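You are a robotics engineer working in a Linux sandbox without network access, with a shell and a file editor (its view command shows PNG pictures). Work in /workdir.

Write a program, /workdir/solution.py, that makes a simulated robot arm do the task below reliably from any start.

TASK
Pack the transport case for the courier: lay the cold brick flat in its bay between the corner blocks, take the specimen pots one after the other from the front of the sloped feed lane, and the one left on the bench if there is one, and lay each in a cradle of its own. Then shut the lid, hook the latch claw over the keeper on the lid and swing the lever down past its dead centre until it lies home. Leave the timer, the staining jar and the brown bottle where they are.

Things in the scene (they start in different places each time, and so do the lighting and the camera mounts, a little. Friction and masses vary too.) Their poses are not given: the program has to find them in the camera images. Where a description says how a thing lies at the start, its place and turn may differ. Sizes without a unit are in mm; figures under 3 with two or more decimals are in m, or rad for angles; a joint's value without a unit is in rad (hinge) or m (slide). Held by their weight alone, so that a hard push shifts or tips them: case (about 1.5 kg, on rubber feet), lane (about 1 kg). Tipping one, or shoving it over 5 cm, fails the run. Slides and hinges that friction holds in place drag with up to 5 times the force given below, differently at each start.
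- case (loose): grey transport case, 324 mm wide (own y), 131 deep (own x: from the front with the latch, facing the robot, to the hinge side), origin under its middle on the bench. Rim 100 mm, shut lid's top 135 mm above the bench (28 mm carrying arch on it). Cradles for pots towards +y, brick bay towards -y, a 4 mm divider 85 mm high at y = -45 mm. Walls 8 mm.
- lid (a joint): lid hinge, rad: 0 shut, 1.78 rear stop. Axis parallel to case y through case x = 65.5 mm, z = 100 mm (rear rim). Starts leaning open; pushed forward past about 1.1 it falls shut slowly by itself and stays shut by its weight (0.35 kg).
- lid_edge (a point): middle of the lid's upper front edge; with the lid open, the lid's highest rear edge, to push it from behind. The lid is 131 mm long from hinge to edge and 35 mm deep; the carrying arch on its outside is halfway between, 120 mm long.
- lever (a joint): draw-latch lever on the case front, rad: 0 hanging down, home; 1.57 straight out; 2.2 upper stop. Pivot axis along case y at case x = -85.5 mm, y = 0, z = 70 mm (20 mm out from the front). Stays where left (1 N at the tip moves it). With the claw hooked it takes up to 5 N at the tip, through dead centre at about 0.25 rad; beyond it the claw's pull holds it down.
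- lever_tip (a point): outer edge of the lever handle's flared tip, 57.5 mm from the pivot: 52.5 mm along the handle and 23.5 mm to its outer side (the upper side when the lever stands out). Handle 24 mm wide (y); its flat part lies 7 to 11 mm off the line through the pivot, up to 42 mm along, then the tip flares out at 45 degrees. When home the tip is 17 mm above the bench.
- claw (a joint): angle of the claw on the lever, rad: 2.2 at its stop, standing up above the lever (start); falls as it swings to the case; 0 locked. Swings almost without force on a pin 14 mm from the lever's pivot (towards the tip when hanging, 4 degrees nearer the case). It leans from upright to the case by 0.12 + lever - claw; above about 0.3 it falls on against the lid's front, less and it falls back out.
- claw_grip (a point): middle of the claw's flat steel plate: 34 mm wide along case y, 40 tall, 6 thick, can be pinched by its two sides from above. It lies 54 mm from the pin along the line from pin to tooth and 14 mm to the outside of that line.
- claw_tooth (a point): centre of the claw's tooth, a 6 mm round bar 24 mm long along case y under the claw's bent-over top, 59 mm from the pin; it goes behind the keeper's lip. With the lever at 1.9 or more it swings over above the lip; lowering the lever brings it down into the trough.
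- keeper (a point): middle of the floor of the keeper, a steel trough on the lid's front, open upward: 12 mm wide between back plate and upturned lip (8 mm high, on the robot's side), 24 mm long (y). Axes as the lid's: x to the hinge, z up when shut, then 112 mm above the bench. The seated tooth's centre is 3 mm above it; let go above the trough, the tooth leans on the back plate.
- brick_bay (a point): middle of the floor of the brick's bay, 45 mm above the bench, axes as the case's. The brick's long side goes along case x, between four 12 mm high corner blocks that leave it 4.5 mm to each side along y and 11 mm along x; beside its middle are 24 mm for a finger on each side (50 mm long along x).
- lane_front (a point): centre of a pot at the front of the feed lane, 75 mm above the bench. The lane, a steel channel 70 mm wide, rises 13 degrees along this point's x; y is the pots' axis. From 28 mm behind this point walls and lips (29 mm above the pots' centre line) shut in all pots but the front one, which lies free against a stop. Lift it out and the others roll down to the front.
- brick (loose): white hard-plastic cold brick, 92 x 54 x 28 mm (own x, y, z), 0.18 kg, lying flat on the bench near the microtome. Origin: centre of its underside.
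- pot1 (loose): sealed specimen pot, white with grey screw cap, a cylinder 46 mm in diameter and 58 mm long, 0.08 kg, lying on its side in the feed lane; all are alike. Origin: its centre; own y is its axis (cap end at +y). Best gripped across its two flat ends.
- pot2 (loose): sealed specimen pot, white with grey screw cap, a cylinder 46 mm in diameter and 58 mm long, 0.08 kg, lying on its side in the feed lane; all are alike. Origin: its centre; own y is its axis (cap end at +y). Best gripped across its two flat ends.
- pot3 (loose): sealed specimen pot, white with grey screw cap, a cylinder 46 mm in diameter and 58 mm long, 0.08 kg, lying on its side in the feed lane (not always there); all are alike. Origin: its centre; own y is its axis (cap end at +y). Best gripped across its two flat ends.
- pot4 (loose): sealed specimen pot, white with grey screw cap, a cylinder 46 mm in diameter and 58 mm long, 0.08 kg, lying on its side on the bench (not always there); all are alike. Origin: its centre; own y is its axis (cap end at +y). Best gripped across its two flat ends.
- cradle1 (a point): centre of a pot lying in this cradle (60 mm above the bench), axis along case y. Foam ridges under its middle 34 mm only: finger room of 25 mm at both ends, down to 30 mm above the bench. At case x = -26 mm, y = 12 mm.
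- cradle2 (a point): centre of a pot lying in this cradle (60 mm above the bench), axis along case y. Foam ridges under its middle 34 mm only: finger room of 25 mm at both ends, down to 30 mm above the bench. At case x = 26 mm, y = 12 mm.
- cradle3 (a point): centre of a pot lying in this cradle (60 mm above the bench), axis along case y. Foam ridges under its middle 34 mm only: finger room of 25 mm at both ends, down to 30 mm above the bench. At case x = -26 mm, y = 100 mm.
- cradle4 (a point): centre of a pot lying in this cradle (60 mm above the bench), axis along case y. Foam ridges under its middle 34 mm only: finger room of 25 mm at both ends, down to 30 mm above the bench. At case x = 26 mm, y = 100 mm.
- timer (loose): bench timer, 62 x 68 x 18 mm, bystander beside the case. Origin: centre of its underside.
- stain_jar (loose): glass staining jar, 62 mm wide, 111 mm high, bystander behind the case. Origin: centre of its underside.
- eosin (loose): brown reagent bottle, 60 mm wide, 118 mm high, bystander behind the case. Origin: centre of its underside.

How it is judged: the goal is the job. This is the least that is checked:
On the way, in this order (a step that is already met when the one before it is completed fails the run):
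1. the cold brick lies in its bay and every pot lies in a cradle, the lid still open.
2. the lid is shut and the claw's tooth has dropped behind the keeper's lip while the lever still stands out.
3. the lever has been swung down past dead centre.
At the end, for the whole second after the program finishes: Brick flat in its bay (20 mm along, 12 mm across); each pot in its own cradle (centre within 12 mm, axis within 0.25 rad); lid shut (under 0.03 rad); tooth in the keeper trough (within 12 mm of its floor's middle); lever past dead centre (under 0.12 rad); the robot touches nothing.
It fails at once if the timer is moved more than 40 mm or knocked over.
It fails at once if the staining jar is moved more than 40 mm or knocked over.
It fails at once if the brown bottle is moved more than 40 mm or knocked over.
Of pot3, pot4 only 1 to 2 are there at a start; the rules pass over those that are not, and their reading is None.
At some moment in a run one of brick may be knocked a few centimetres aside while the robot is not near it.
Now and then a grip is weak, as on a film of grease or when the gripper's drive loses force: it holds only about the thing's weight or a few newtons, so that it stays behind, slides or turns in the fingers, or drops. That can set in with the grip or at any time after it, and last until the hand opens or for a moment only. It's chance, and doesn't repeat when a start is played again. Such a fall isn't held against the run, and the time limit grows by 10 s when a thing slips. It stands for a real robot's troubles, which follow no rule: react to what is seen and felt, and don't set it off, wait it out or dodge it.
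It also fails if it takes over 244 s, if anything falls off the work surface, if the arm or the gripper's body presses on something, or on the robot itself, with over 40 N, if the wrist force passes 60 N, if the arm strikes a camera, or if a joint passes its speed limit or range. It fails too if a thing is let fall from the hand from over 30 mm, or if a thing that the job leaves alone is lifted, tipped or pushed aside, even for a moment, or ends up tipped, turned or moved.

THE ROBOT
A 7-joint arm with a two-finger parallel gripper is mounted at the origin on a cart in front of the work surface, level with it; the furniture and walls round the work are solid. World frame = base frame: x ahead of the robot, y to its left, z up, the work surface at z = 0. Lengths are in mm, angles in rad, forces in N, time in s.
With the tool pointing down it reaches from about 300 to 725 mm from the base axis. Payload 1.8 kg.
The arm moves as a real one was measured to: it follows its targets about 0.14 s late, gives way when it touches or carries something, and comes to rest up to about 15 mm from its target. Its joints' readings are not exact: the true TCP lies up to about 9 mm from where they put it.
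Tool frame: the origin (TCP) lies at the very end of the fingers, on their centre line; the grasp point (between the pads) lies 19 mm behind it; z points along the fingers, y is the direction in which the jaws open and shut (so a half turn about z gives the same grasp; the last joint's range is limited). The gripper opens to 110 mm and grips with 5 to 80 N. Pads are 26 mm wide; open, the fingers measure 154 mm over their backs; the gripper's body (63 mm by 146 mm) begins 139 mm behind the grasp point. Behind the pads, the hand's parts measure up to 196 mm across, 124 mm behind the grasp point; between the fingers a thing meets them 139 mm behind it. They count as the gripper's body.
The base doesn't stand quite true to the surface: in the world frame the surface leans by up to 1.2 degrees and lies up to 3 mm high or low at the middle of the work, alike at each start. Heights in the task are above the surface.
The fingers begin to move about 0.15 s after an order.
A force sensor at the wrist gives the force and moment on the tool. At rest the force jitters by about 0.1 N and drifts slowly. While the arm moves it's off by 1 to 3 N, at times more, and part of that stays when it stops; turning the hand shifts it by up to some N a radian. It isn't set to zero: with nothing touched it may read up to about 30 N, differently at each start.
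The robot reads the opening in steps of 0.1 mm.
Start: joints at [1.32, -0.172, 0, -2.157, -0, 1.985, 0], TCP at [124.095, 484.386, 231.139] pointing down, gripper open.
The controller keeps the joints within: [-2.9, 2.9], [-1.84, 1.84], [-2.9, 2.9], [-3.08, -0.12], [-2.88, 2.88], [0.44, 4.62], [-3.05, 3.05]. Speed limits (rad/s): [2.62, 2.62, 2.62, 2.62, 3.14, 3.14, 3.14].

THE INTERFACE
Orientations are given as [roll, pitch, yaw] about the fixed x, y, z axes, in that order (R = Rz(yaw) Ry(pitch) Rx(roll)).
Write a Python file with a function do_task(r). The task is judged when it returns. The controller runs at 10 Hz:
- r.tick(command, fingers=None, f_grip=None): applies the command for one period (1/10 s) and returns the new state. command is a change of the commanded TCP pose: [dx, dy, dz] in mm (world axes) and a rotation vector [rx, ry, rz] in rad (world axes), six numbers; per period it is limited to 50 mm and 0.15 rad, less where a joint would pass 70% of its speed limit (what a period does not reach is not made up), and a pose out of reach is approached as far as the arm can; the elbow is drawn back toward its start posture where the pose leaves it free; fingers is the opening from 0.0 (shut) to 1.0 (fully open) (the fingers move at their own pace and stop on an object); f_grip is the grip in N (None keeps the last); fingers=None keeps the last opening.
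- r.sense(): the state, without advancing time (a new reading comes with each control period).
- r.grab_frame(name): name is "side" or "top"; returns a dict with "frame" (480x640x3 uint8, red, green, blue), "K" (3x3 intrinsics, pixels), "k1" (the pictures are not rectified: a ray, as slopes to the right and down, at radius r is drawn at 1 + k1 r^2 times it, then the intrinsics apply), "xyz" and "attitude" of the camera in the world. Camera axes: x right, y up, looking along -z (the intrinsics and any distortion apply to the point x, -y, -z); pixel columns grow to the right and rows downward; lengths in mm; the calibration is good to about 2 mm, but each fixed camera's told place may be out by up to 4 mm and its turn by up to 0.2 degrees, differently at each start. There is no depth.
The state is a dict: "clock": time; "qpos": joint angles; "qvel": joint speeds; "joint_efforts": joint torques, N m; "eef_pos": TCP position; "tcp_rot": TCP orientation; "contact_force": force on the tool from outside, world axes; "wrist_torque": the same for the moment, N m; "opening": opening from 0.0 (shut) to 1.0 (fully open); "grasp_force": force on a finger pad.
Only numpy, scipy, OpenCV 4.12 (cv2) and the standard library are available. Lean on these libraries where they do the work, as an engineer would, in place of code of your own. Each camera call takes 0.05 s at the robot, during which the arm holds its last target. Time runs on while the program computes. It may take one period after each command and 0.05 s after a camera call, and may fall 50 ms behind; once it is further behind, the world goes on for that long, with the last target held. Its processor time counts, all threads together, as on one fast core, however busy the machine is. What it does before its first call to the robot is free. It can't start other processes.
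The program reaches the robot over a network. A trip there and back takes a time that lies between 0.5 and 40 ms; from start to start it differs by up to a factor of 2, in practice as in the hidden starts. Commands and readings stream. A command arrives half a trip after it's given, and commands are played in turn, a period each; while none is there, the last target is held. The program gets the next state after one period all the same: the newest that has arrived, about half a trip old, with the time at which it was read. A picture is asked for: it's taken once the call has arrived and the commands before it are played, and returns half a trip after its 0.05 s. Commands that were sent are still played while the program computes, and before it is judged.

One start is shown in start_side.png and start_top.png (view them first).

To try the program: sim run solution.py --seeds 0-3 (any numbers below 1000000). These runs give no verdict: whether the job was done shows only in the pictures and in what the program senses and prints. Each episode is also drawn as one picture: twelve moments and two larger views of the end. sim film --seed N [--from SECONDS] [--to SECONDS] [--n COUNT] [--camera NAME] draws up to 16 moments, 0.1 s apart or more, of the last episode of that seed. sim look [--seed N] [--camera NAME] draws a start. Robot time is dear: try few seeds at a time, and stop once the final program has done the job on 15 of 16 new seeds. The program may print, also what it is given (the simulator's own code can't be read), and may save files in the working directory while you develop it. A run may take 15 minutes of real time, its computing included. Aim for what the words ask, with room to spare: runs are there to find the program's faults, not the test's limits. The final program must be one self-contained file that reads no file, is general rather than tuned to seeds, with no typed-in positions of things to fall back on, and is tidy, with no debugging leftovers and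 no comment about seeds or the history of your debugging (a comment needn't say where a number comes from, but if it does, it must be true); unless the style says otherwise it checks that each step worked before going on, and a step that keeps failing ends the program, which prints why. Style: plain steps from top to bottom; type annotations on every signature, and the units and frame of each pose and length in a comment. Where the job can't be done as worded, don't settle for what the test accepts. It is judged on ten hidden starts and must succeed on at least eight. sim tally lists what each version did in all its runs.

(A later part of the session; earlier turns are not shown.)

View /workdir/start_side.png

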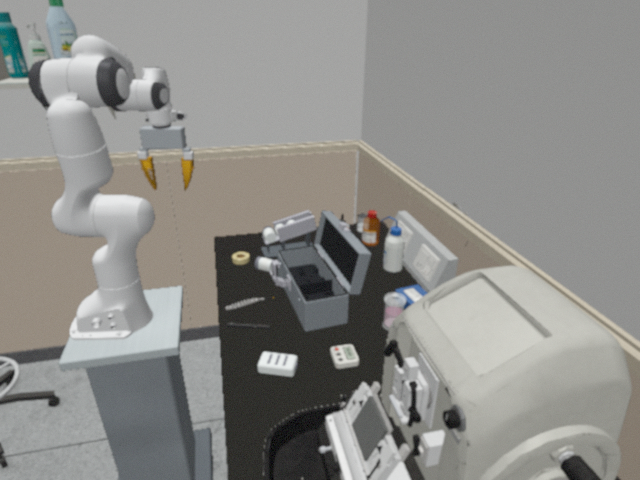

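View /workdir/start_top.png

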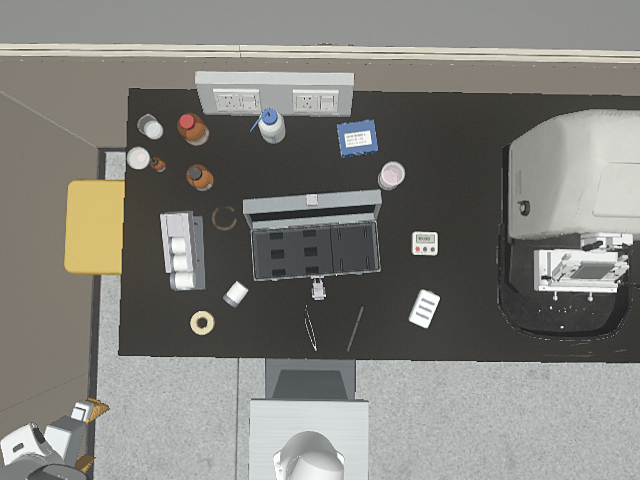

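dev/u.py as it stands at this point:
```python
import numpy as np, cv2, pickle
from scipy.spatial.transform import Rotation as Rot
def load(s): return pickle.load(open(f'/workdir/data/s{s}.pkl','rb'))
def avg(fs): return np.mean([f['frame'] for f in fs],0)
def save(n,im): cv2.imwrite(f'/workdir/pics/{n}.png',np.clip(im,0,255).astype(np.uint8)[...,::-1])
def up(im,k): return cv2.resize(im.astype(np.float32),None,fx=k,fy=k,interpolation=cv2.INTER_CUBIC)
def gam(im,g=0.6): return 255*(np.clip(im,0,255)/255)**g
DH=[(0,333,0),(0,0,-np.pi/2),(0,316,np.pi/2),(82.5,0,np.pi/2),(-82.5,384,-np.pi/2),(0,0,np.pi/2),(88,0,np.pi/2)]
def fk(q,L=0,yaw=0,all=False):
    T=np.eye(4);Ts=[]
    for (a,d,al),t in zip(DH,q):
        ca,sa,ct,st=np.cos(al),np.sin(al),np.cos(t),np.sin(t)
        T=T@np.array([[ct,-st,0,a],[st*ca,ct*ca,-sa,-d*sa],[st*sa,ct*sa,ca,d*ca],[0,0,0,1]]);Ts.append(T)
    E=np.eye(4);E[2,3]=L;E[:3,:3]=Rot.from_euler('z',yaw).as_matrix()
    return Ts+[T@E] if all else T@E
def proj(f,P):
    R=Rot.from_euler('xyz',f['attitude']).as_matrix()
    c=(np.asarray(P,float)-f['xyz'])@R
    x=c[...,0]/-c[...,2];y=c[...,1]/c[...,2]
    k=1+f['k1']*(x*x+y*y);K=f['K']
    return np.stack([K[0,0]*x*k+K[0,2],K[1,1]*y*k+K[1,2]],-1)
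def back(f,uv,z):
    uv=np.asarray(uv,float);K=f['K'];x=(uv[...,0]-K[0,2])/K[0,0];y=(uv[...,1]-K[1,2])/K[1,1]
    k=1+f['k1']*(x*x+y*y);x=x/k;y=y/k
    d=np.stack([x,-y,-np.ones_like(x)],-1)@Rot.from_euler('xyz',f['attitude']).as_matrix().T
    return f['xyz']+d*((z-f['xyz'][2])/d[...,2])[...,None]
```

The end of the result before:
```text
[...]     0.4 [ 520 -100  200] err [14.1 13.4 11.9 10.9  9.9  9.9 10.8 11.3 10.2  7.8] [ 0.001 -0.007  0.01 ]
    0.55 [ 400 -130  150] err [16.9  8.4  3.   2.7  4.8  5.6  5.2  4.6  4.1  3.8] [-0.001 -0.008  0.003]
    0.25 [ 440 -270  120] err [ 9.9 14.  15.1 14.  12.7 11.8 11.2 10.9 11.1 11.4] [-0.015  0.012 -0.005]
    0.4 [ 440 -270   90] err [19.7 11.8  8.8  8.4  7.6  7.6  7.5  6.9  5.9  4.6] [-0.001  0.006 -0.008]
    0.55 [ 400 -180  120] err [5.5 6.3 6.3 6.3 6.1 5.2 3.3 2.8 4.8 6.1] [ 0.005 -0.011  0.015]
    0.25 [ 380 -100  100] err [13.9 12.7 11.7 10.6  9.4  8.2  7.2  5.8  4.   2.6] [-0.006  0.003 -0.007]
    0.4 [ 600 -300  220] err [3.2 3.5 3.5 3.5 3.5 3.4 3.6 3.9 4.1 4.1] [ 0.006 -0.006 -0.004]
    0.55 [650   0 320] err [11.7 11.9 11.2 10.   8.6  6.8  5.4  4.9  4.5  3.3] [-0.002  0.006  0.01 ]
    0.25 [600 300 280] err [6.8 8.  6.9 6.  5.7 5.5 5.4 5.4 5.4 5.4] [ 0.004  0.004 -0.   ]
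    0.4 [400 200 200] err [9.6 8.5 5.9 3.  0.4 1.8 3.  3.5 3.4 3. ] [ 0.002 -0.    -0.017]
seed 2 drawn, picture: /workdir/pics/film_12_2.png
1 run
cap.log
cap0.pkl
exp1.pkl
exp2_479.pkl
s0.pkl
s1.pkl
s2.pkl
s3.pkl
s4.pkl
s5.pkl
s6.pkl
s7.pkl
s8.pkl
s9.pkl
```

```bash
cd /workdir/dev; cat >> u.py <<'E'
def jac(q,L=348.3):
    Ts=fk(q,L,all=True);p=Ts[-1][:3,3]
    return np.array([np.r_[np.cross(T[:3,2],p-T[:3,3]),T[:3,2]] for T in Ts[:7]]).T
def plot(name,panels,w=1800,h=220):
    out=[]
    cols=[(255,0,0),(0,140,0),(0,0,255),(200,120,0),(150,0,150),(0,150,150),(0,0,0)]
    for title,x,ys,*mode in panels:
        im=np.full((h,w,3),255,np.uint8);ys=np.atleast_2d(ys);lo,hi=np.nanmin(ys),np.nanmax(ys)+1e-9;x=np.asarray(x)
        X=(x-x.min())/(np.ptp(x)+1e-9)*(w-20)+10
        Y=lambda y:h-8-(y-lo)/(hi-lo)*(h-28)
        cv2.line(im,(0,int(Y(0))),(w,int(Y(0))),(190,190,190))
        for t in np.linspace(x.min(),x.max(),11):
            xx=int((t-x.min())/(np.ptp(x)+1e-9)*(w-20)+10);cv2.line(im,(xx,15),(xx,h),(230,230,230));cv2.putText(im,'%.3g'%t,(xx,h-2),0,.35,(0,0,0))
        for y,c in zip(ys,cols):
            P=np.c_[X,Y(y)].astype(np.int32)
            if mode:
                for p in P: cv2.circle(im,tuple(p),1,c,-1)
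            else: cv2.polylines(im,[P],False,c,1,cv2.LINE_AA)
        cv2.putText(im,'%s [%.4g %.4g]'%(title,lo,hi),(5,13),0,.5,(0,0,0));im[-1]=0;out.append(im)
    save(name,np.vstack(out))
E
python3 - <<'E'
from u import *
l1=pickle.load(open('../data/exp1.pkl','rb'))[0]; l2=[(a[2],a[3],a[4]) for a in pickle.load(open('../data/exp2_479.pkl','rb'))[0]]
for nm,l in(('a',l1),('b',l2)):
    q=np.array([s['qpos'] for _,_,s in l]);v=np.array([s['qvel'] for _,_,s in l]);t=np.array([s['clock'] for _,_,s in l])
    dq=[]
    for p,Q,s in l:
        e=np.r_[p-s['eef_pos'],(Rot.from_quat(Q)*Rot.from_euler('xyz',s['tcp_rot']).inv()).as_rotvec()]
        x=s['qpos'].copy()
        for _ in range(3):
            T=fk(x,348.3);e=np.r_[p-T[:3,3],(Rot.from_quat(Q)*Rot.from_matrix(T[:3,:3]).inv()).as_rotvec()];x+=np.linalg.pinv(jac(x))@e
        dq.append(x-s['qpos'])
    dq=np.array(dq)
    for j in range(7):
        m=abs(v[:,j])>.03
        A=np.c_[v[:,j],np.sign(v[:,j]),np.ones(len(v)),np.gradient(v[:,j],t)][m];c=np.linalg.lstsq(A,dq[m,j],rcond=None)[0];print(nm,j,c.round(4),np.std(A@c-dq[m,j]).round(4))
    plot('dq'+nm,[('j%d'%j,t[:260],[np.clip(dq[:260,j]-0.17*v[:260,j],-.04,.04),np.clip(v[:260,j]*.1,-.04,.04)]) for j in range(7)],h=180)
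E
```

View /workdir/pics/dqb.png

```text
a 0 [1.628e-01 1.000e-04 4.000e-03 5.900e-03] 0.0107
a 1 [ 0.1996  0.0252 -0.0073  0.028 ] 0.0088
a 2 [ 0.1683 -0.0013 -0.0011  0.0064] 0.0108
a 3 [ 0.2002  0.0195 -0.0016  0.0161] 0.0101
a 4 [ 0.1196  0.014   0.0071 -0.0018] 0.0143
a 5 [ 0.1349  0.0157 -0.0056  0.0049] 0.0062
a 6 [ 0.1633  0.0058 -0.0007  0.0075] 0.0117
b 0 [ 0.1674 -0.0089 -0.0014  0.0108] 0.0151
b 1 [ 0.1936  0.0269 -0.0094  0.0259] 0.0089
b 2 [ 0.1721 -0.0113 -0.0004  0.0087] 0.0145
b 3 [ 0.1905  0.0216 -0.0006  0.0185] 0.0096
b 4 [ 0.1413  0.011  -0.0048  0.0043] 0.0101
b 5 [ 0.1382  0.0122 -0.0034  0.0056] 0.009
b 6 [0.1433 0.015  0.0059 0.0076] 0.0104
```

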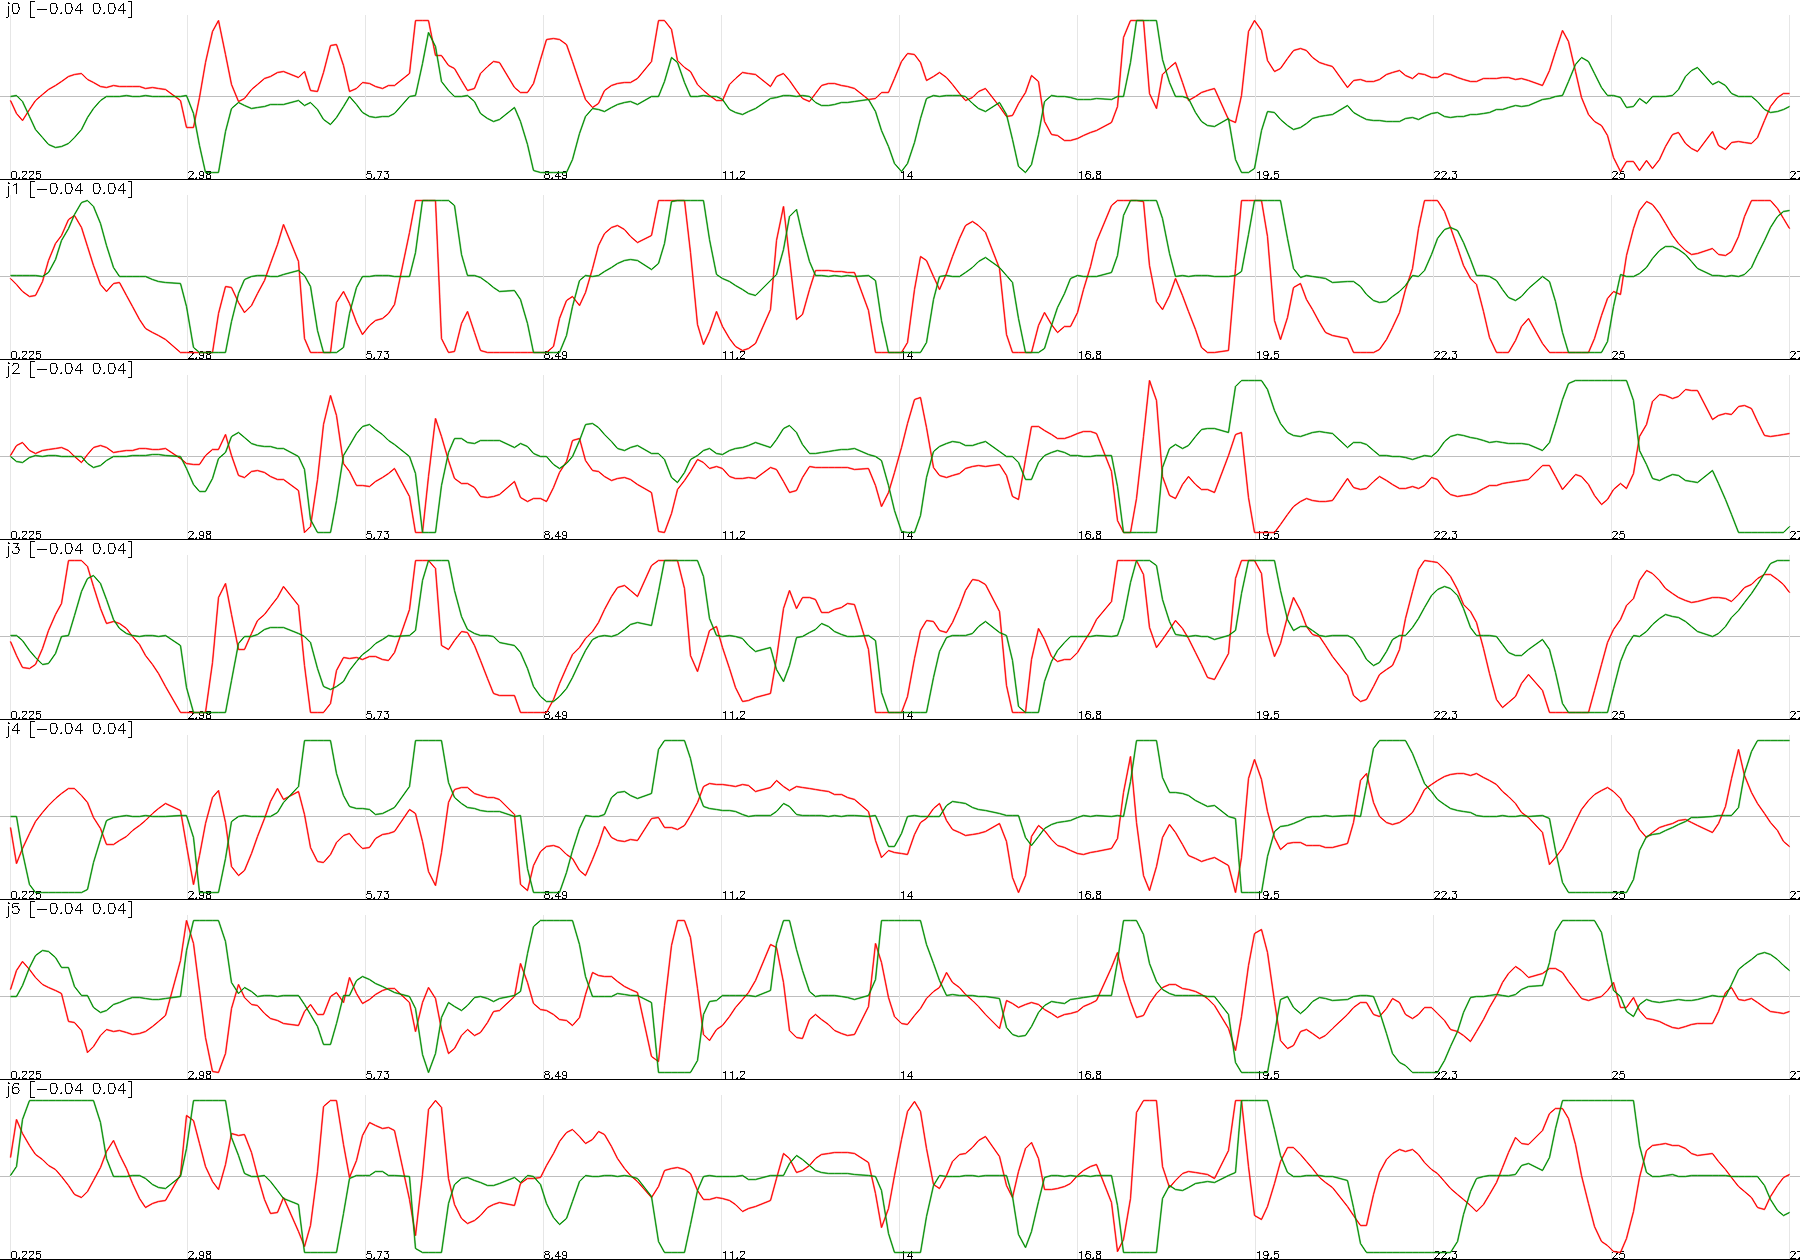

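```bash
cd /workdir/dev; cat > ident.py <<'E'
from u import *
l1=pickle.load(open('../data/exp1.pkl','rb'))[0]; l2=[(a[2],a[3],a[4]) for a in pickle.load(open('../data/exp2_479.pkl','rb'))[0]]
def prep(l):
    q=np.array([s['qpos'] for _,_,s in l]);v=np.array([s['qvel'] for _,_,s in l]);t=np.array([s['clock'] for _,_,s in l]);tau=np.array([s['joint_efforts'] for _,_,s in l])
    dq=[];Js=[];G=[]
    for p,Q,s in l:
        x=s['qpos'].copy();Js.append(jac(x))
        Ts=fk(x,0,all=True)
        g=np.zeros((7,7,4))
        for j in range(7):
            for k in range(j,7):
                z=Ts[j][:3,2]
                g[j,k,3]=np.cross(z,Ts[k][:3,3]-Ts[j][:3,3])[2]/1000
                for a in range(3): g[j,k,a]=np.cross(z,Ts[k][:3,a])[2]
        G.append(g.reshape(7,-1))
        for _ in range(3):
            T=fk(x,348.3);e=np.r_[p-T[:3,3],(Rot.from_quat(Q)*Rot.from_matrix(T[:3,:3]).inv()).as_rotvec()];x+=np.linalg.pinv(jac(x))@e
        dq.append(x-s['qpos'])
    return t,q,v,tau,np.array(dq),np.array(Js),np.array(G)
if __name__=='__main__':
    t,q,v,tau,dq,J,G=prep(l1)
    A=np.concatenate([G,np.tile(np.eye(7),(len(t),1,1))],2).reshape(-1,35);c=np.linalg.lstsq(A,tau.ravel(),rcond=1e-6)[0];res=tau-(A@c).reshape(-1,7)
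    print(res.std(0));print(np.diff(t).round(3)[:40])
    plot('tau',[('j%d'%j,t[:260],[res[:260,j],np.clip(v[:260,j]*10,-1,1),np.clip(dq[:260,j]*30,-2,2)]) for j in range(7)],h=180)
E
python3 ident.py
```

View /workdir/pics/tau.png

```text
[1.04272277 1.06119967 0.69335014 0.88392436 0.6807693  0.27999134
 0.41899331]
[0.1   0.1   0.1   0.1   0.1   0.1   0.1   0.1   0.1   0.1   0.1   0.1
 0.1   0.1   0.1   0.1   0.1   0.1   0.1   0.1   0.1   0.1   0.1   0.1
 0.1   0.1   0.1   0.1   0.1   0.1   0.1   0.217 0.1   0.1   0.1   0.1
 0.1   0.1   0.1   0.1  ]
```

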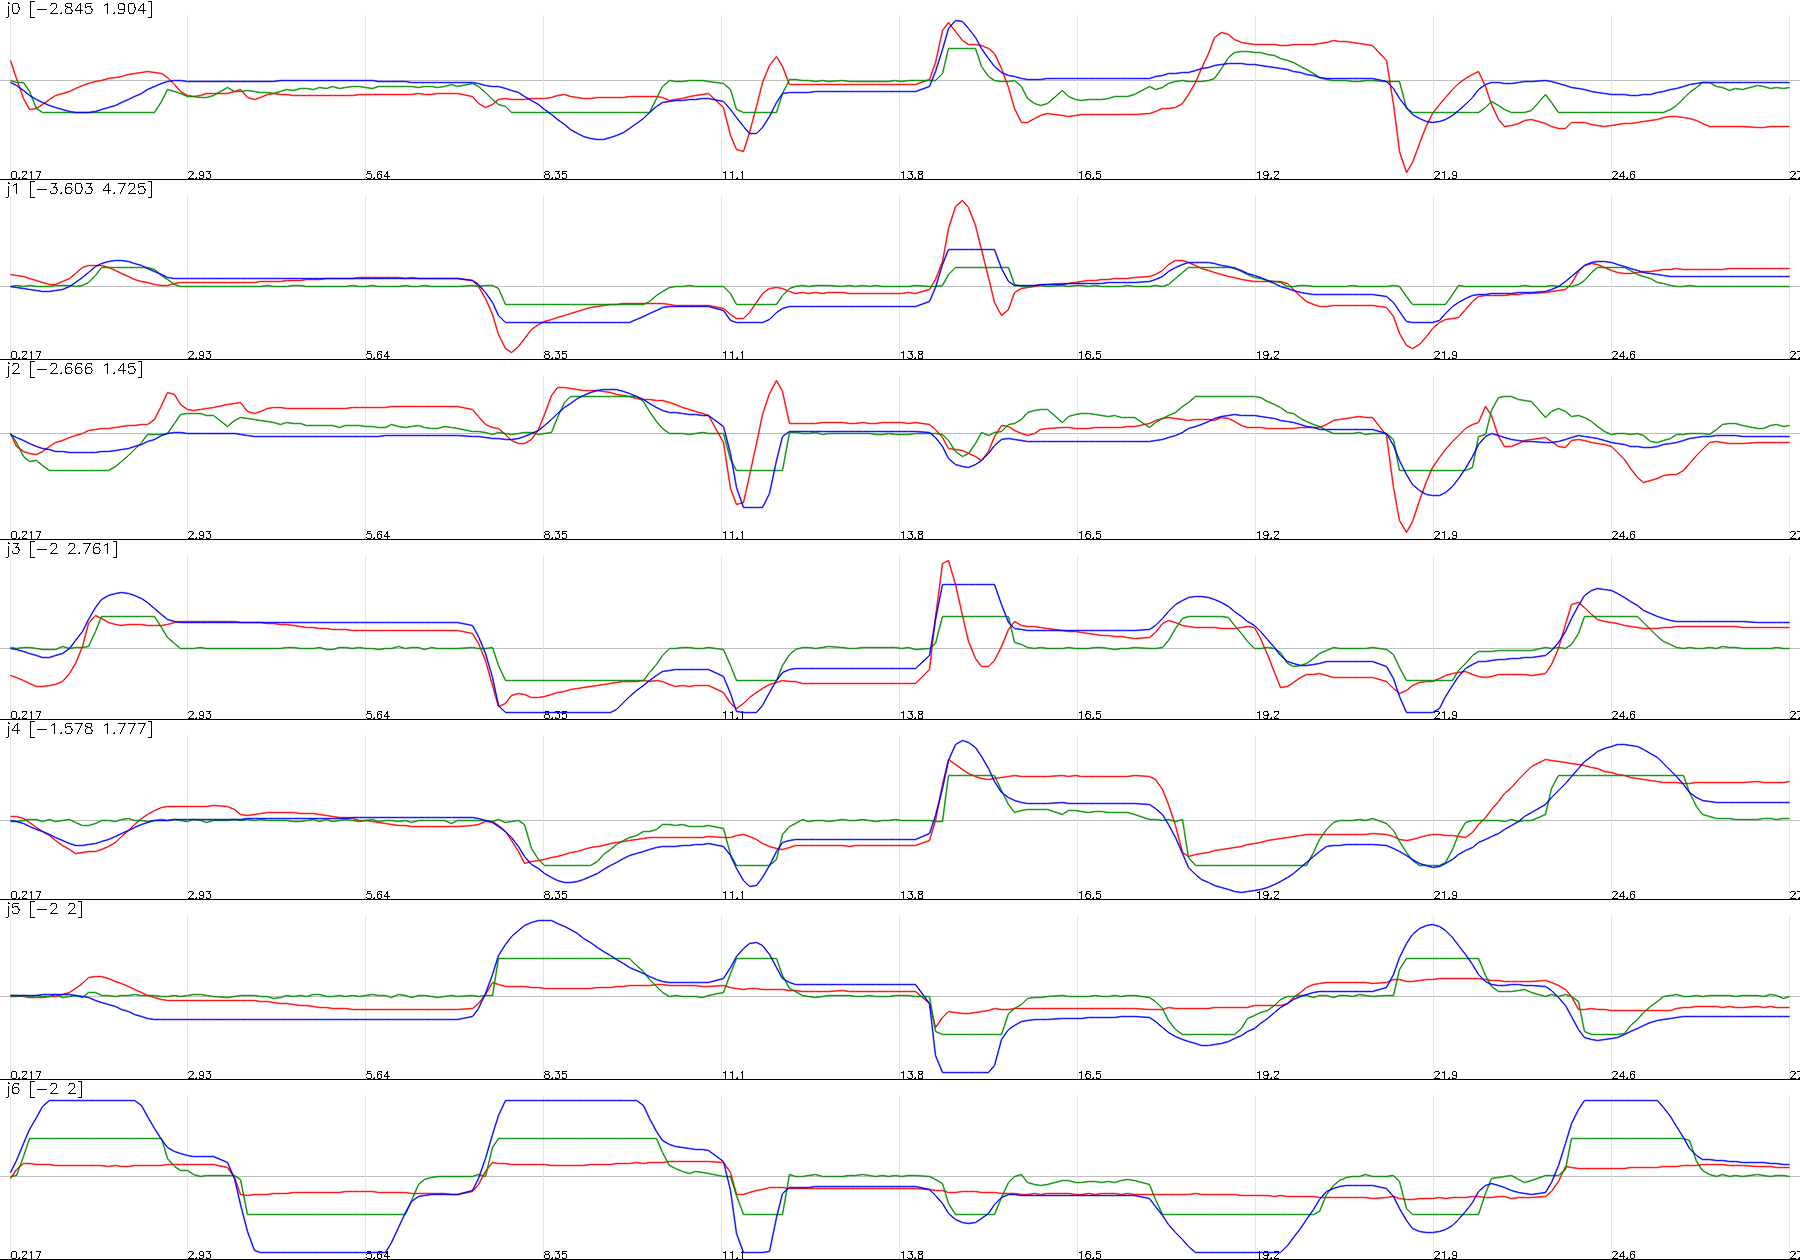

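```bash
cd /workdir/dev; cat > ident2.py <<'E'
from ident import *
from scipy.optimize import least_squares
np.set_printoptions(suppress=True,precision=3,linewidth=160)
for l in (l1,l2):
    t,q,v,tau,dq,J,G=prep(l);J=J.copy();J[:,:3]/=1000
    N=np.array([np.linalg.svd(j)[2][-1] for j in J]);n=len(t)
    JP=np.einsum('nai,naj->nij',J[:,:3],J[:,:3]);JR=np.einsum('nai,naj->nij',J[:,3:],J[:,3:])
    mv=lambda M,x:np.einsum('nij,nj->ni',M,x)
    dg=lambda x:x[:,:,None]*np.eye(7)
    acc=np.gradient(v,t,axis=0)
    A=np.concatenate([mv(JP,dq)[...,None],mv(JR,dq)[...,None],dg(dq),-mv(JP,v)[...,None],-mv(JR,v)[...,None],-dg(v),G],2)
    Kq=np.array([40,30,50,25,35,25,10.])
    for it in range(8):
        d=N*Kq;d/=np.linalg.norm(d,axis=1)[:,None];P=np.eye(7)-d[:,:,None]*d[:,None,:]
        w=1/(0.05+np.linalg.norm(acc,axis=1)*.3)
        AA=(np.einsum('nij,njk->nik',P,A)*w[:,None,None]).reshape(n*7,-1);b=(mv(P,tau)*w[:,None]).ravel()
        c=np.linalg.lstsq(AA,b,rcond=1e-7)[0];Kq=c[2:9]
    print('Kx',c[:2],'Kq',Kq,'Dx',c[9:11],'Dq',c[11:18],np.std(mv(P,tau-A@c),0))
    res=tau-G@c[18:]
    for j in range(7):
        m=(abs(v[:,j])>.02)&(np.linalg.norm(acc,axis=1)<1.5)
        B=np.c_[np.sign(v[:,j]),v[:,j],np.ones(n),acc[:,j]][m];k=np.linalg.lstsq(B,res[m,j],rcond=None)[0];print(j,k,np.std(B@k-res[m,j]).round(3),m.sum())
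    plot('fr',[('j%d'%j,np.clip(v[:,j],-.3,.3),[np.clip(res[:,j],-2.5,2.5)],1) for j in range(7)],h=160,w=900)
E
python3 ident2.py
```

```text
Kx [95.834 24.838] Kq [  82.564   32.916 2893.979   47.514   16.096   12.496    1.03 ] Dx [8.868 4.157] Dq [  8.637   5.068 511.636   9.784  -1.064   1.234  -0.28 ] [0.577 0.284 0.025 0.334 0.436 0.142 0.134]
0 [ 1.1   -1.377 -0.195  0.94 ] 0.366 228
1 [ 1.535 -0.482 -0.914  1.469] 0.2 103
2 [ 0.489 -0.641  0.455  0.825] 0.49 233
3 [1.045 0.022 0.577 0.551] 0.262 113
4 [ 1.025 -0.884  0.13  -0.154] 0.239 175
5 [ 0.517 -0.312  0.091 -0.068] 0.17 102
6 [ 0.407 -0.076  0.013  0.03 ] 0.03 249
Kx [143.768  14.592] Kq [ 131.955   44.485 1990.565   25.939   19.066   23.303    7.582] Dx [17.434  2.499] Dq [ 17.589   7.929 269.274   4.709   1.069   2.755   0.881] [1.371 0.563 0.117 0.448 0.469 0.209 0.128]
0 [ 1.329 -0.986 -0.212  0.986] 0.426 143
1 [ 1.301  0.954 -0.673  1.545] 0.298 88
2 [0.335 0.176 0.081 0.752] 0.406 146
3 [ 1.053 -0.498  0.126  0.598] 0.319 97
4 [ 0.888 -0.189 -0.05   0.068] 0.035 101
5 [ 0.377 -0.041 -0.065 -0.096] 0.17 79
6 [ 0.404 -0.052 -0.015  0.036] 0.025 63
```

```bash
cd /workdir/dev; cat > ident3.py <<'E'
from ident import *
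from scipy.optimize import least_squares
np.set_printoptions(suppress=True,precision=3,linewidth=160)
for l in (l1,l2):
    t,q,v,tau,dq,J,G=prep(l);J=J.copy();J[:,:3]/=1000
    N=np.array([np.linalg.svd(j)[2][-1] for j in J]);n=len(t)
    JP=np.einsum('nai,naj->nij',J[:,:3],J[:,:3]);JR=np.einsum('nai,naj->nij',J[:,3:],J[:,3:])
    mv=lambda M,x:np.einsum('nij,nj->ni',M,x)
    acc=np.gradient(v,t,axis=0)
    Kq=np.array([40,30,50,25,35,25,10.]);Dq=np.array([4,6,5,5,3,2,1.])
    A=np.concatenate([mv(JP,dq)[...,None],mv(JR,dq)[...,None],(Kq*dq)[...,None],-mv(JP,v)[...,None],-mv(JR,v)[...,None],-(Dq*v)[...,None],G,np.tile(np.eye(7),(n,1,1))],2)
    d=N*Kq;d/=np.linalg.norm(d,axis=1)[:,None];P=np.eye(7)-d[:,:,None]*d[:,None,:]
    for lim in(.15,.4,3):
        w=1.*(np.linalg.norm(v,axis=1)<lim)
        AA=(np.einsum('nij,njk->nik',P,A)*w[:,None,None]).reshape(n*7,-1);b=(mv(P,tau)*w[:,None]).ravel()
        c=np.linalg.lstsq(AA,b,rcond=1e-7)[0]
        print(lim,w.sum(),c[:6],c[-7:],np.std(mv(P,tau-A@c)[w>0],0))
E
python3 ident3.py
```

```text
0.15 170.0 [89.789 12.324  1.211 12.73   1.608  1.477] [-0.149  2.424  0.073 -2.1   -0.876 -0.009 -0.038] [0.374 0.183 0.298 0.221 0.15  0.185 0.056]
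0.4 253.0 [123.424  11.406   1.156  14.938   1.622   1.302] [-0.16   2.352  0.106 -2.284 -0.903  0.059 -0.04 ] [0.402 0.204 0.322 0.236 0.171 0.166 0.081]
3 413.0 [148.534  11.207   0.98   22.137   1.903   0.906] [-0.098  3.129  0.107 -3.878 -0.936 -0.009 -0.022] [0.472 0.328 0.365 0.285 0.254 0.242 0.115]
0.15 96.0 [133.847   7.012   1.254  20.042  -0.867   1.008] [ 0.017  1.726 -0.31  -4.353 -0.002  0.329 -0.08 ] [0.618 0.279 0.482 0.271 0.194 0.205 0.077]
0.4 195.0 [150.576   7.588   1.184  16.374   2.443   1.042] [-0.041 -2.394 -0.207 -2.737 -0.105  0.196 -0.074] [0.614 0.292 0.493 0.267 0.246 0.23  0.123]
3 356.0 [183.209  13.223   0.869  23.34    2.617   0.843] [-0.298 -3.43   0.22  -1.524 -0.041  0.764 -0.084] [0.698 0.643 0.571 0.426 0.453 0.25  0.161]
```

```bash
cd /workdir/dev; sed -i 's|t,q,v,tau,dq,J,G=prep(l);J=J.copy();J\[:,:3\]/=1000|t,q,v,tau,dq,J,G=prep(l);J=np.array([jac(x,L) for x in q]);J[:,:3]/=1000;print(L)|; s|^for l in (l1,l2):|for l,L in [(l,L) for l in (l1,l2) for L in (50,107,160)]:|' ident3.py; python3 ident3.py
```

```text
50
0.15 170.0 [360.465  14.18    0.9    53.098   1.942   1.064] [-0.082  0.095  0.307 -0.216 -0.344  0.147 -0.063] [0.196 0.116 0.169 0.119 0.057 0.083 0.047]
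0.4 253.0 [348.298  13.396   0.866  44.906   2.198   0.94 ] [-0.114  0.674  0.353 -0.738 -0.415  0.109 -0.056] [0.208 0.13  0.182 0.146 0.073 0.092 0.062]
3 413.0 [372.629  12.304   0.768  47.689   2.08    0.89 ] [-0.095 -0.169  0.399 -0.506 -0.323  0.216 -0.047] [0.214 0.144 0.185 0.183 0.107 0.149 0.075]
107
0.15 170.0 [354.214  15.994   0.956  55.515   2.145   1.319] [-0.069 -0.082  0.205  0.019 -0.213  0.181 -0.062] [0.229 0.095 0.196 0.102 0.059 0.056 0.047]
0.4 253.0 [337.788  15.342   0.907  44.459   2.461   1.037] [-0.112  0.862  0.276 -1.077 -0.356  0.142 -0.061] [0.236 0.107 0.206 0.124 0.075 0.059 0.057]
3 413.0 [372.203  15.491   0.802  49.191   2.582   0.898] [-0.076  0.356  0.321 -1.118 -0.248  0.214 -0.052] [0.249 0.126 0.213 0.133 0.103 0.096 0.057]
160
0.15 170.0 [304.315  16.234   1.03   50.395   2.118   1.458] [-0.075  0.328  0.12  -0.294 -0.263  0.179 -0.058] [0.282 0.104 0.23  0.118 0.081 0.073 0.055]
0.4 253.0 [295.818  15.629   0.97   39.175   2.448   1.127] [-0.119  1.278  0.207 -1.524 -0.422  0.146 -0.06 ] [0.285 0.12  0.238 0.136 0.099 0.072 0.064]
3 413.0 [329.158  16.302   0.852  44.777   2.712   0.902] [-0.07   1.132  0.241 -1.939 -0.338  0.172 -0.048] [0.318 0.179 0.256 0.149 0.138 0.116 0.076]
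50
0.15 96.0 [372.995  12.417   0.859  52.823   1.742   0.735] [-0.189 -0.144  0.308 -0.248  0.112  0.345 -0.061] [0.358 0.196 0.281 0.152 0.088 0.129 0.056]
0.4 195.0 [351.552  11.608   0.825  47.303   1.908   0.804] [-0.146 -4.073  0.175  1.853  0.124  0.548 -0.048] [0.358 0.198 0.282 0.179 0.137 0.126 0.068]
3 356.0 [357.083  10.31    0.631  46.943   1.935   0.698] [-0.365 -5.374  0.402  3.263  0.201  0.441 -0.023] [0.383 0.231 0.296 0.285 0.221 0.23  0.122]
107
0.15 96.0 [389.017  13.683   0.881  51.893   1.93    0.777] [-0.129 -0.037  0.23  -0.628  0.025  0.225 -0.067] [0.376 0.167 0.298 0.116 0.077 0.069 0.047]
0.4 195.0 [355.247  13.209   0.861  46.204   2.398   0.843] [-0.116 -3.559  0.133  1.045  0.026  0.391 -0.06 ] [0.37  0.184 0.295 0.139 0.125 0.076 0.064]
3 356.0 [358.813  14.214   0.666  46.39    2.496   0.73 ] [-0.318 -4.258  0.394  1.891  0.103  0.355 -0.049] [0.392 0.253 0.308 0.218 0.202 0.118 0.095]
160
0.15 96.0 [350.45   13.062   0.964  45.624   1.489   0.841] [-0.066  0.317  0.081 -1.544 -0.032  0.174 -0.072] [0.44  0.167 0.348 0.151 0.086 0.096 0.044]
0.4 195.0 [323.74   13.11    0.932  40.929   2.65    0.891] [-0.086 -3.091  0.054 -0.014 -0.049  0.27  -0.068] [0.423 0.192 0.339 0.159 0.137 0.118 0.071]
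3 356.0 [330.907  16.156   0.717  42.364   2.817   0.765] [-0.291 -3.505  0.363  0.59   0.029  0.38  -0.068] [0.454 0.344 0.361 0.25  0.232 0.144 0.102]
```

```bash
cd /workdir/dev; cat > arm_model.py <<'E'
from u import *
KQ=np.array([40,30,50,25,35,25,10.]);DQ=np.array([4,6,5,5,3,2,1.]);KX=np.array([400]*3+[15]*3);DX=np.array([37]*3+[2]*3)
MS=[4.97,.647,3.23,3.59,1.23,1.67,1.7];CM=[(0,0,-50),(0,-29,3),(27,39,-66),(-53,104,27),(-12,41,-38),(60,-14,-10),(5,0,130)]
def mats(q):
    Ts=np.array(fk(q,107,all=True));Z=Ts[:7,:3,2];O=Ts[:7,:3,3]
    J=np.c_[np.cross(Z,Ts[7,:3,3]-O)/1000,Z].T;M=np.diag([.6,.6,.45,.45,.2,.2,.2])*.5
    for k in range(7):
        c=(Ts[k]@np.r_[CM[k],1])[:3];Jv=np.cross(Z,c-O)/1000;Jv[k+1:]=0;M=M+MS[k]*Jv@Jv.T
    return J,M
class Sim:
    def __init__(s,q,F=(1.1,1.3,.8,1.05,.9,.4,.4),bias=np.zeros(7),lat=2,fz=0):
        s.q=np.array(q,float);s.v=np.zeros(7);s.qd=s.q.copy();T=fk(s.q,348.3);s.p=T[:3,3];s.R=Rot.from_matrix(T[:3,:3]);s.F=np.array(F);s.b=bias;s.t=0;s.lat=lat;s.fz=fz;s.snap()
    def snap(s):
        T=fk(s.q,348.3);s.st=dict(qpos=s.q.copy(),qvel=s.v.copy(),eef_pos=T[:3,3],tcp_rot=Rot.from_matrix(T[:3,:3]).as_euler('xyz'),clock=s.t,contact_force=np.zeros(3),opening=1.,grasp_force=0.,wrist_torque=np.zeros(3))
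    def sense(s): return s.st
    def tick(s,c,f=None,g=None):
        c=np.asarray(c);s.p=s.p+c[:3];s.R=Rot.from_rotvec(c[3:])*s.R;q0=s.qd.copy();x=q0.copy()
        J=jac(x);Ji=np.linalg.pinv(J);z=np.zeros(7);z[2]=-.07*x[2];x+=z-Ji@(J@z)
        for _ in range(3):
            T=fk(x,348.3);x+=Ji@np.r_[s.p-T[:3,3],(s.R*Rot.from_matrix(T[:3,:3]).inv()).as_rotvec()]
        s.qd=x;J,M=mats(s.q);K=J.T@(KX[:,None]*J)+np.diag(KQ);D=J.T@(DX[:,None]*J)+np.diag(DQ);h=.01;A=M+h*D;Ad=np.diag(A);ext=jac(s.q)[2]/1000*s.fz
        for i in range(10):
            b=M@s.v+h*(K@(q0+(x-q0)*(i+1)/10-s.q)+s.b+ext);v=s.v
            for _ in range(6):
                for j in range(7):
                    r=b[j]-A[j]@v+Ad[j]*v[j];v[j]=np.sign(r)*max(abs(r)-h*s.F[j],0)/Ad[j]
            s.v=v;s.q=s.q+h*v;s.t+=h
            if i==9-s.lat: s.snap()
        return s.st
if __name__=='__main__':
    l2=pickle.load(open('../data/exp2_479.pkl','rb'))[0][:200]
    S=Sim([1.32,-.172,0,-2.157,0,1.985,0],lat=1);a=[];b=[]
    for _,_,p,Q,s,_ in l2:
        st=S.tick(np.r_[p-S.p,(Rot.from_quat(Q)*S.R.inv()).as_rotvec()]);a.append(np.r_[st['eef_pos']-p,st['qpos'][2]]);b.append(np.r_[s['eef_pos']-p,s['qpos'][2]])
    a=np.clip(a,-30,30);b=np.clip(b,-30,30)
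    plot('val',[('xyzq'[j],np.arange(len(a)),[a[:,j],b[:,j]]) for j in range(4)])
E
time python3 arm_model.py
```

View /workdir/pics/val.png

```text

real	0m1.266s
user	0m1.709s
sys	0m0.112s
```

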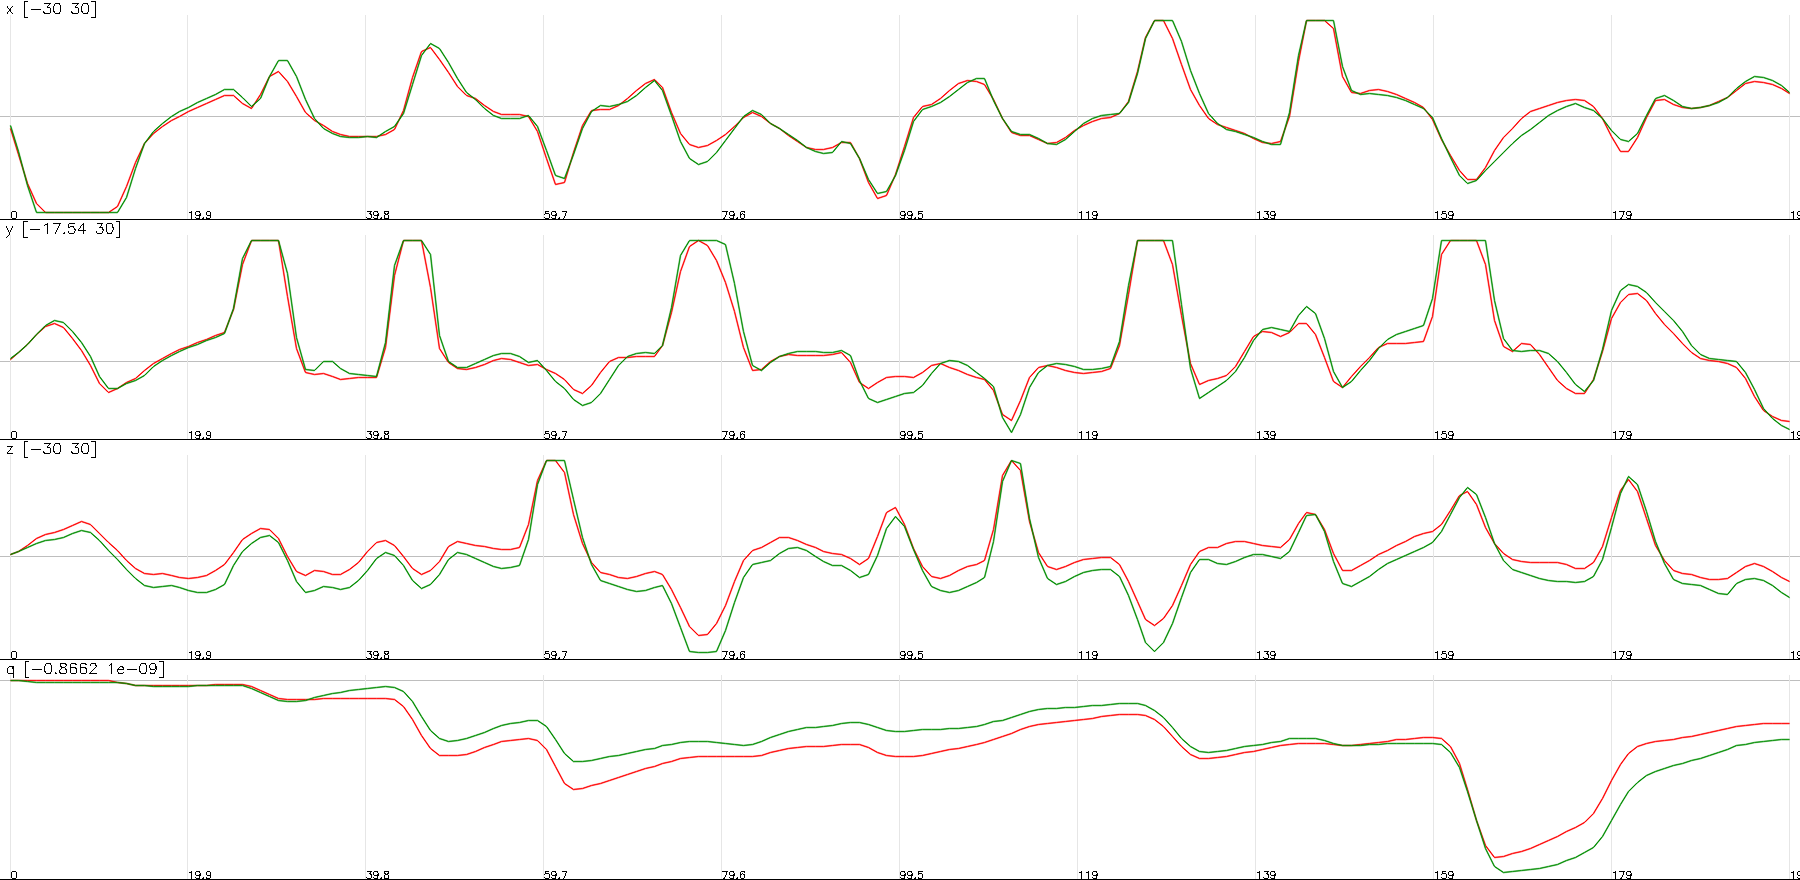

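```bash
cd /workdir/dev; cat > tune.py <<'E'
import os;os.environ['OMP_NUM_THREADS']='1';os.environ['OPENBLAS_NUM_THREADS']='1'
from arm_model import *
from multiprocessing import Pool
F0=np.array([1.1,1.3,.8,1.05,.9,.4,.4])
def D(yaw,tx=0,ty=0): return Rot.from_rotvec([tx,ty,0])*Rot.from_euler('xyz',[np.pi,0,yaw])
def run(P,var,trace=False):
    gam,v0,eps,kp,ki,ic,d,kv=P
    S=Sim([.9,-.172,0,-2.157,0,1.985,.5],**var)
    H=[(S.p,S.R)]*5;off=np.zeros(6);I=np.zeros(6);out=[]
    def diff(a,b): return np.r_[a[0]-b[0],(a[1]*b[1].inv()).as_rotvec()]
    def tick(p,R):
        nonlocal off,I
        s=S.sense();x=(s['eef_pos'],Rot.from_euler('xyz',s['tcp_rot']));q=s['qpos']
        step=diff((p,R),H[-1]);i=int(d);e=(1-(d-i))*diff(H[-1-i],x)+(d-i)*diff(H[-2-i],x)
        J=jac(q);Ji=np.linalg.pinv(J);Jf=jac(q,107);Jf[:3]/=1000;K=Jf.T@(KX[:,None]*Jf)+np.diag(KQ)
        tau=gam*F0*np.clip(Ji@step/v0+Ji@e/eps,-1,1)
        slow=np.linalg.norm(step[:3])<10 and np.linalg.norm(step[3:])<.03
        if slow: I=I+ki*J@np.clip(Ji@e,-ic,ic)
        new=J@np.linalg.solve(K,tau)+I+kp*J@np.clip(Ji@e,-.02,.02)+kv*step
        s=S.tick(step+new-off);off=new;H.append((p,R));return s
    def go(p,R,v,wait,rec=0):
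        p0,R0=H[-1];p=np.array(p,float);dp=p-p0;dr=(R*R0.inv()).as_rotvec()
        n=int(max(np.linalg.norm(dp)/v*15,np.linalg.norm(dr)/1*15,4))
        us=np.r_[(1-np.cos(np.linspace(0,np.pi,n+1)[1:]))/2,np.ones(wait)]
        for k,u in enumerate(us):
            s=tick(p0+dp*u,Rot.from_rotvec(dr*u)*R0);e=diff((s['eef_pos'],Rot.from_euler('xyz',s['tcp_rot'])),(p,R))
            out.append(np.r_[e,rec and k>=n*.3,rec and k>=len(us)-2])
    for x,y,z,R in[(440,360,70,D(.2)),(540,100,55,D(.1,.1)),(420,-270,10,D(-.3)),(560,-100,55,D(-.1)),(400,150,15,D(1.2)),(580,10,55,D(0))]:
        go((x,y,z+85),R,300,4);go((x,y,z),R,70,6,1);go((x,y,z+85),R,150,0)
    o=np.array(out)
    if trace: return o
    m=o[:,6]>0;f=o[:,7]>0
    return np.array([np.sqrt(np.mean(o[m,:2]**2)*2),np.sqrt(np.mean(o[f,:3]**2)*3),np.sqrt(np.mean(o[f,3:6]**2)*3)*100])
VARS=[dict(F=F0*1.15,lat=4,fz=-3.5),dict(F=F0*[.8,.9,1.1,.8,1,.8,.9],lat=2,fz=-2)]
def cost(P): return np.mean([run(P,v) for v in VARS],0)
if __name__=='__main__':
    np.set_printoptions(suppress=True,precision=4,linewidth=160)
    print('open',cost([0,1,1,0,0,0,1,0]))
    mu=np.log([.7,.002,.004,.3,.25,.005,1.2,.2]);sg=np.array([.25,.7,.7,.7,.5,.7,.3,.8]);rng=np.random.default_rng(0)
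    with Pool(4) as pool:
        for g in range(9):
            X=mu+sg*rng.standard_normal((32,8));X[:,6]=np.minimum(X[:,6],1);X[0]=mu;C=np.array(pool.map(cost,np.exp(X)));o=np.argsort(C@[1,1,.5])[:7]
            print(g,np.exp(mu),C[0],C[o[0]],flush=True);mu=X[o].mean(0);sg=.6*sg+.4*X[o].std(0)
E
time python3 tune.py
```

```text
open [4.5133 4.4389 2.0377]
0 [0.7   0.002 0.004 0.3   0.25  0.005 1.2   0.2  ] [1.216  1.0108 0.2344] [1.216  1.0108 0.2344]
1 [0.7535 0.0025 0.0054 0.2578 0.2265 0.0044 1.0354 0.2377] [0.951  0.6669 0.2903] [0.951  0.6669 0.2903]
2 [0.7093 0.0026 0.0059 0.1866 0.2336 0.0055 1.0846 0.1981] [0.9145 0.6249 0.2402] [0.8204 0.5423 0.2965]
3 [0.7139 0.0026 0.0068 0.203  0.2139 0.009  1.0962 0.1942] [0.8005 0.6356 0.2618] [0.6848 0.5783 0.3036]
4 [0.6989 0.002  0.0064 0.2005 0.2051 0.0146 1.1688 0.1384] [0.712  0.5691 0.245 ] [0.712  0.5691 0.245 ]
5 [0.6755 0.0018 0.0064 0.1985 0.1876 0.0159 1.1493 0.1453] [0.7264 0.527  0.2586] [0.7264 0.527  0.2586]
6 [0.6754 0.0018 0.0072 0.1785 0.2316 0.0191 1.164  0.1269] [0.706  0.5637 0.2572] [0.6841 0.5276 0.2608]
7 [0.7031 0.0015 0.0062 0.1733 0.1954 0.0176 1.2001 0.1239] [0.7165 0.527  0.2407] [0.7123 0.5081 0.2803]
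8 [0.7387 0.0014 0.0064 0.2082 0.1786 0.0165 1.1656 0.1463] [0.7022 0.5257 0.2595] [0.7022 0.5257 0.2595]

real	3m15.704s
user	12m10.963s
sys	0m0.151s
```

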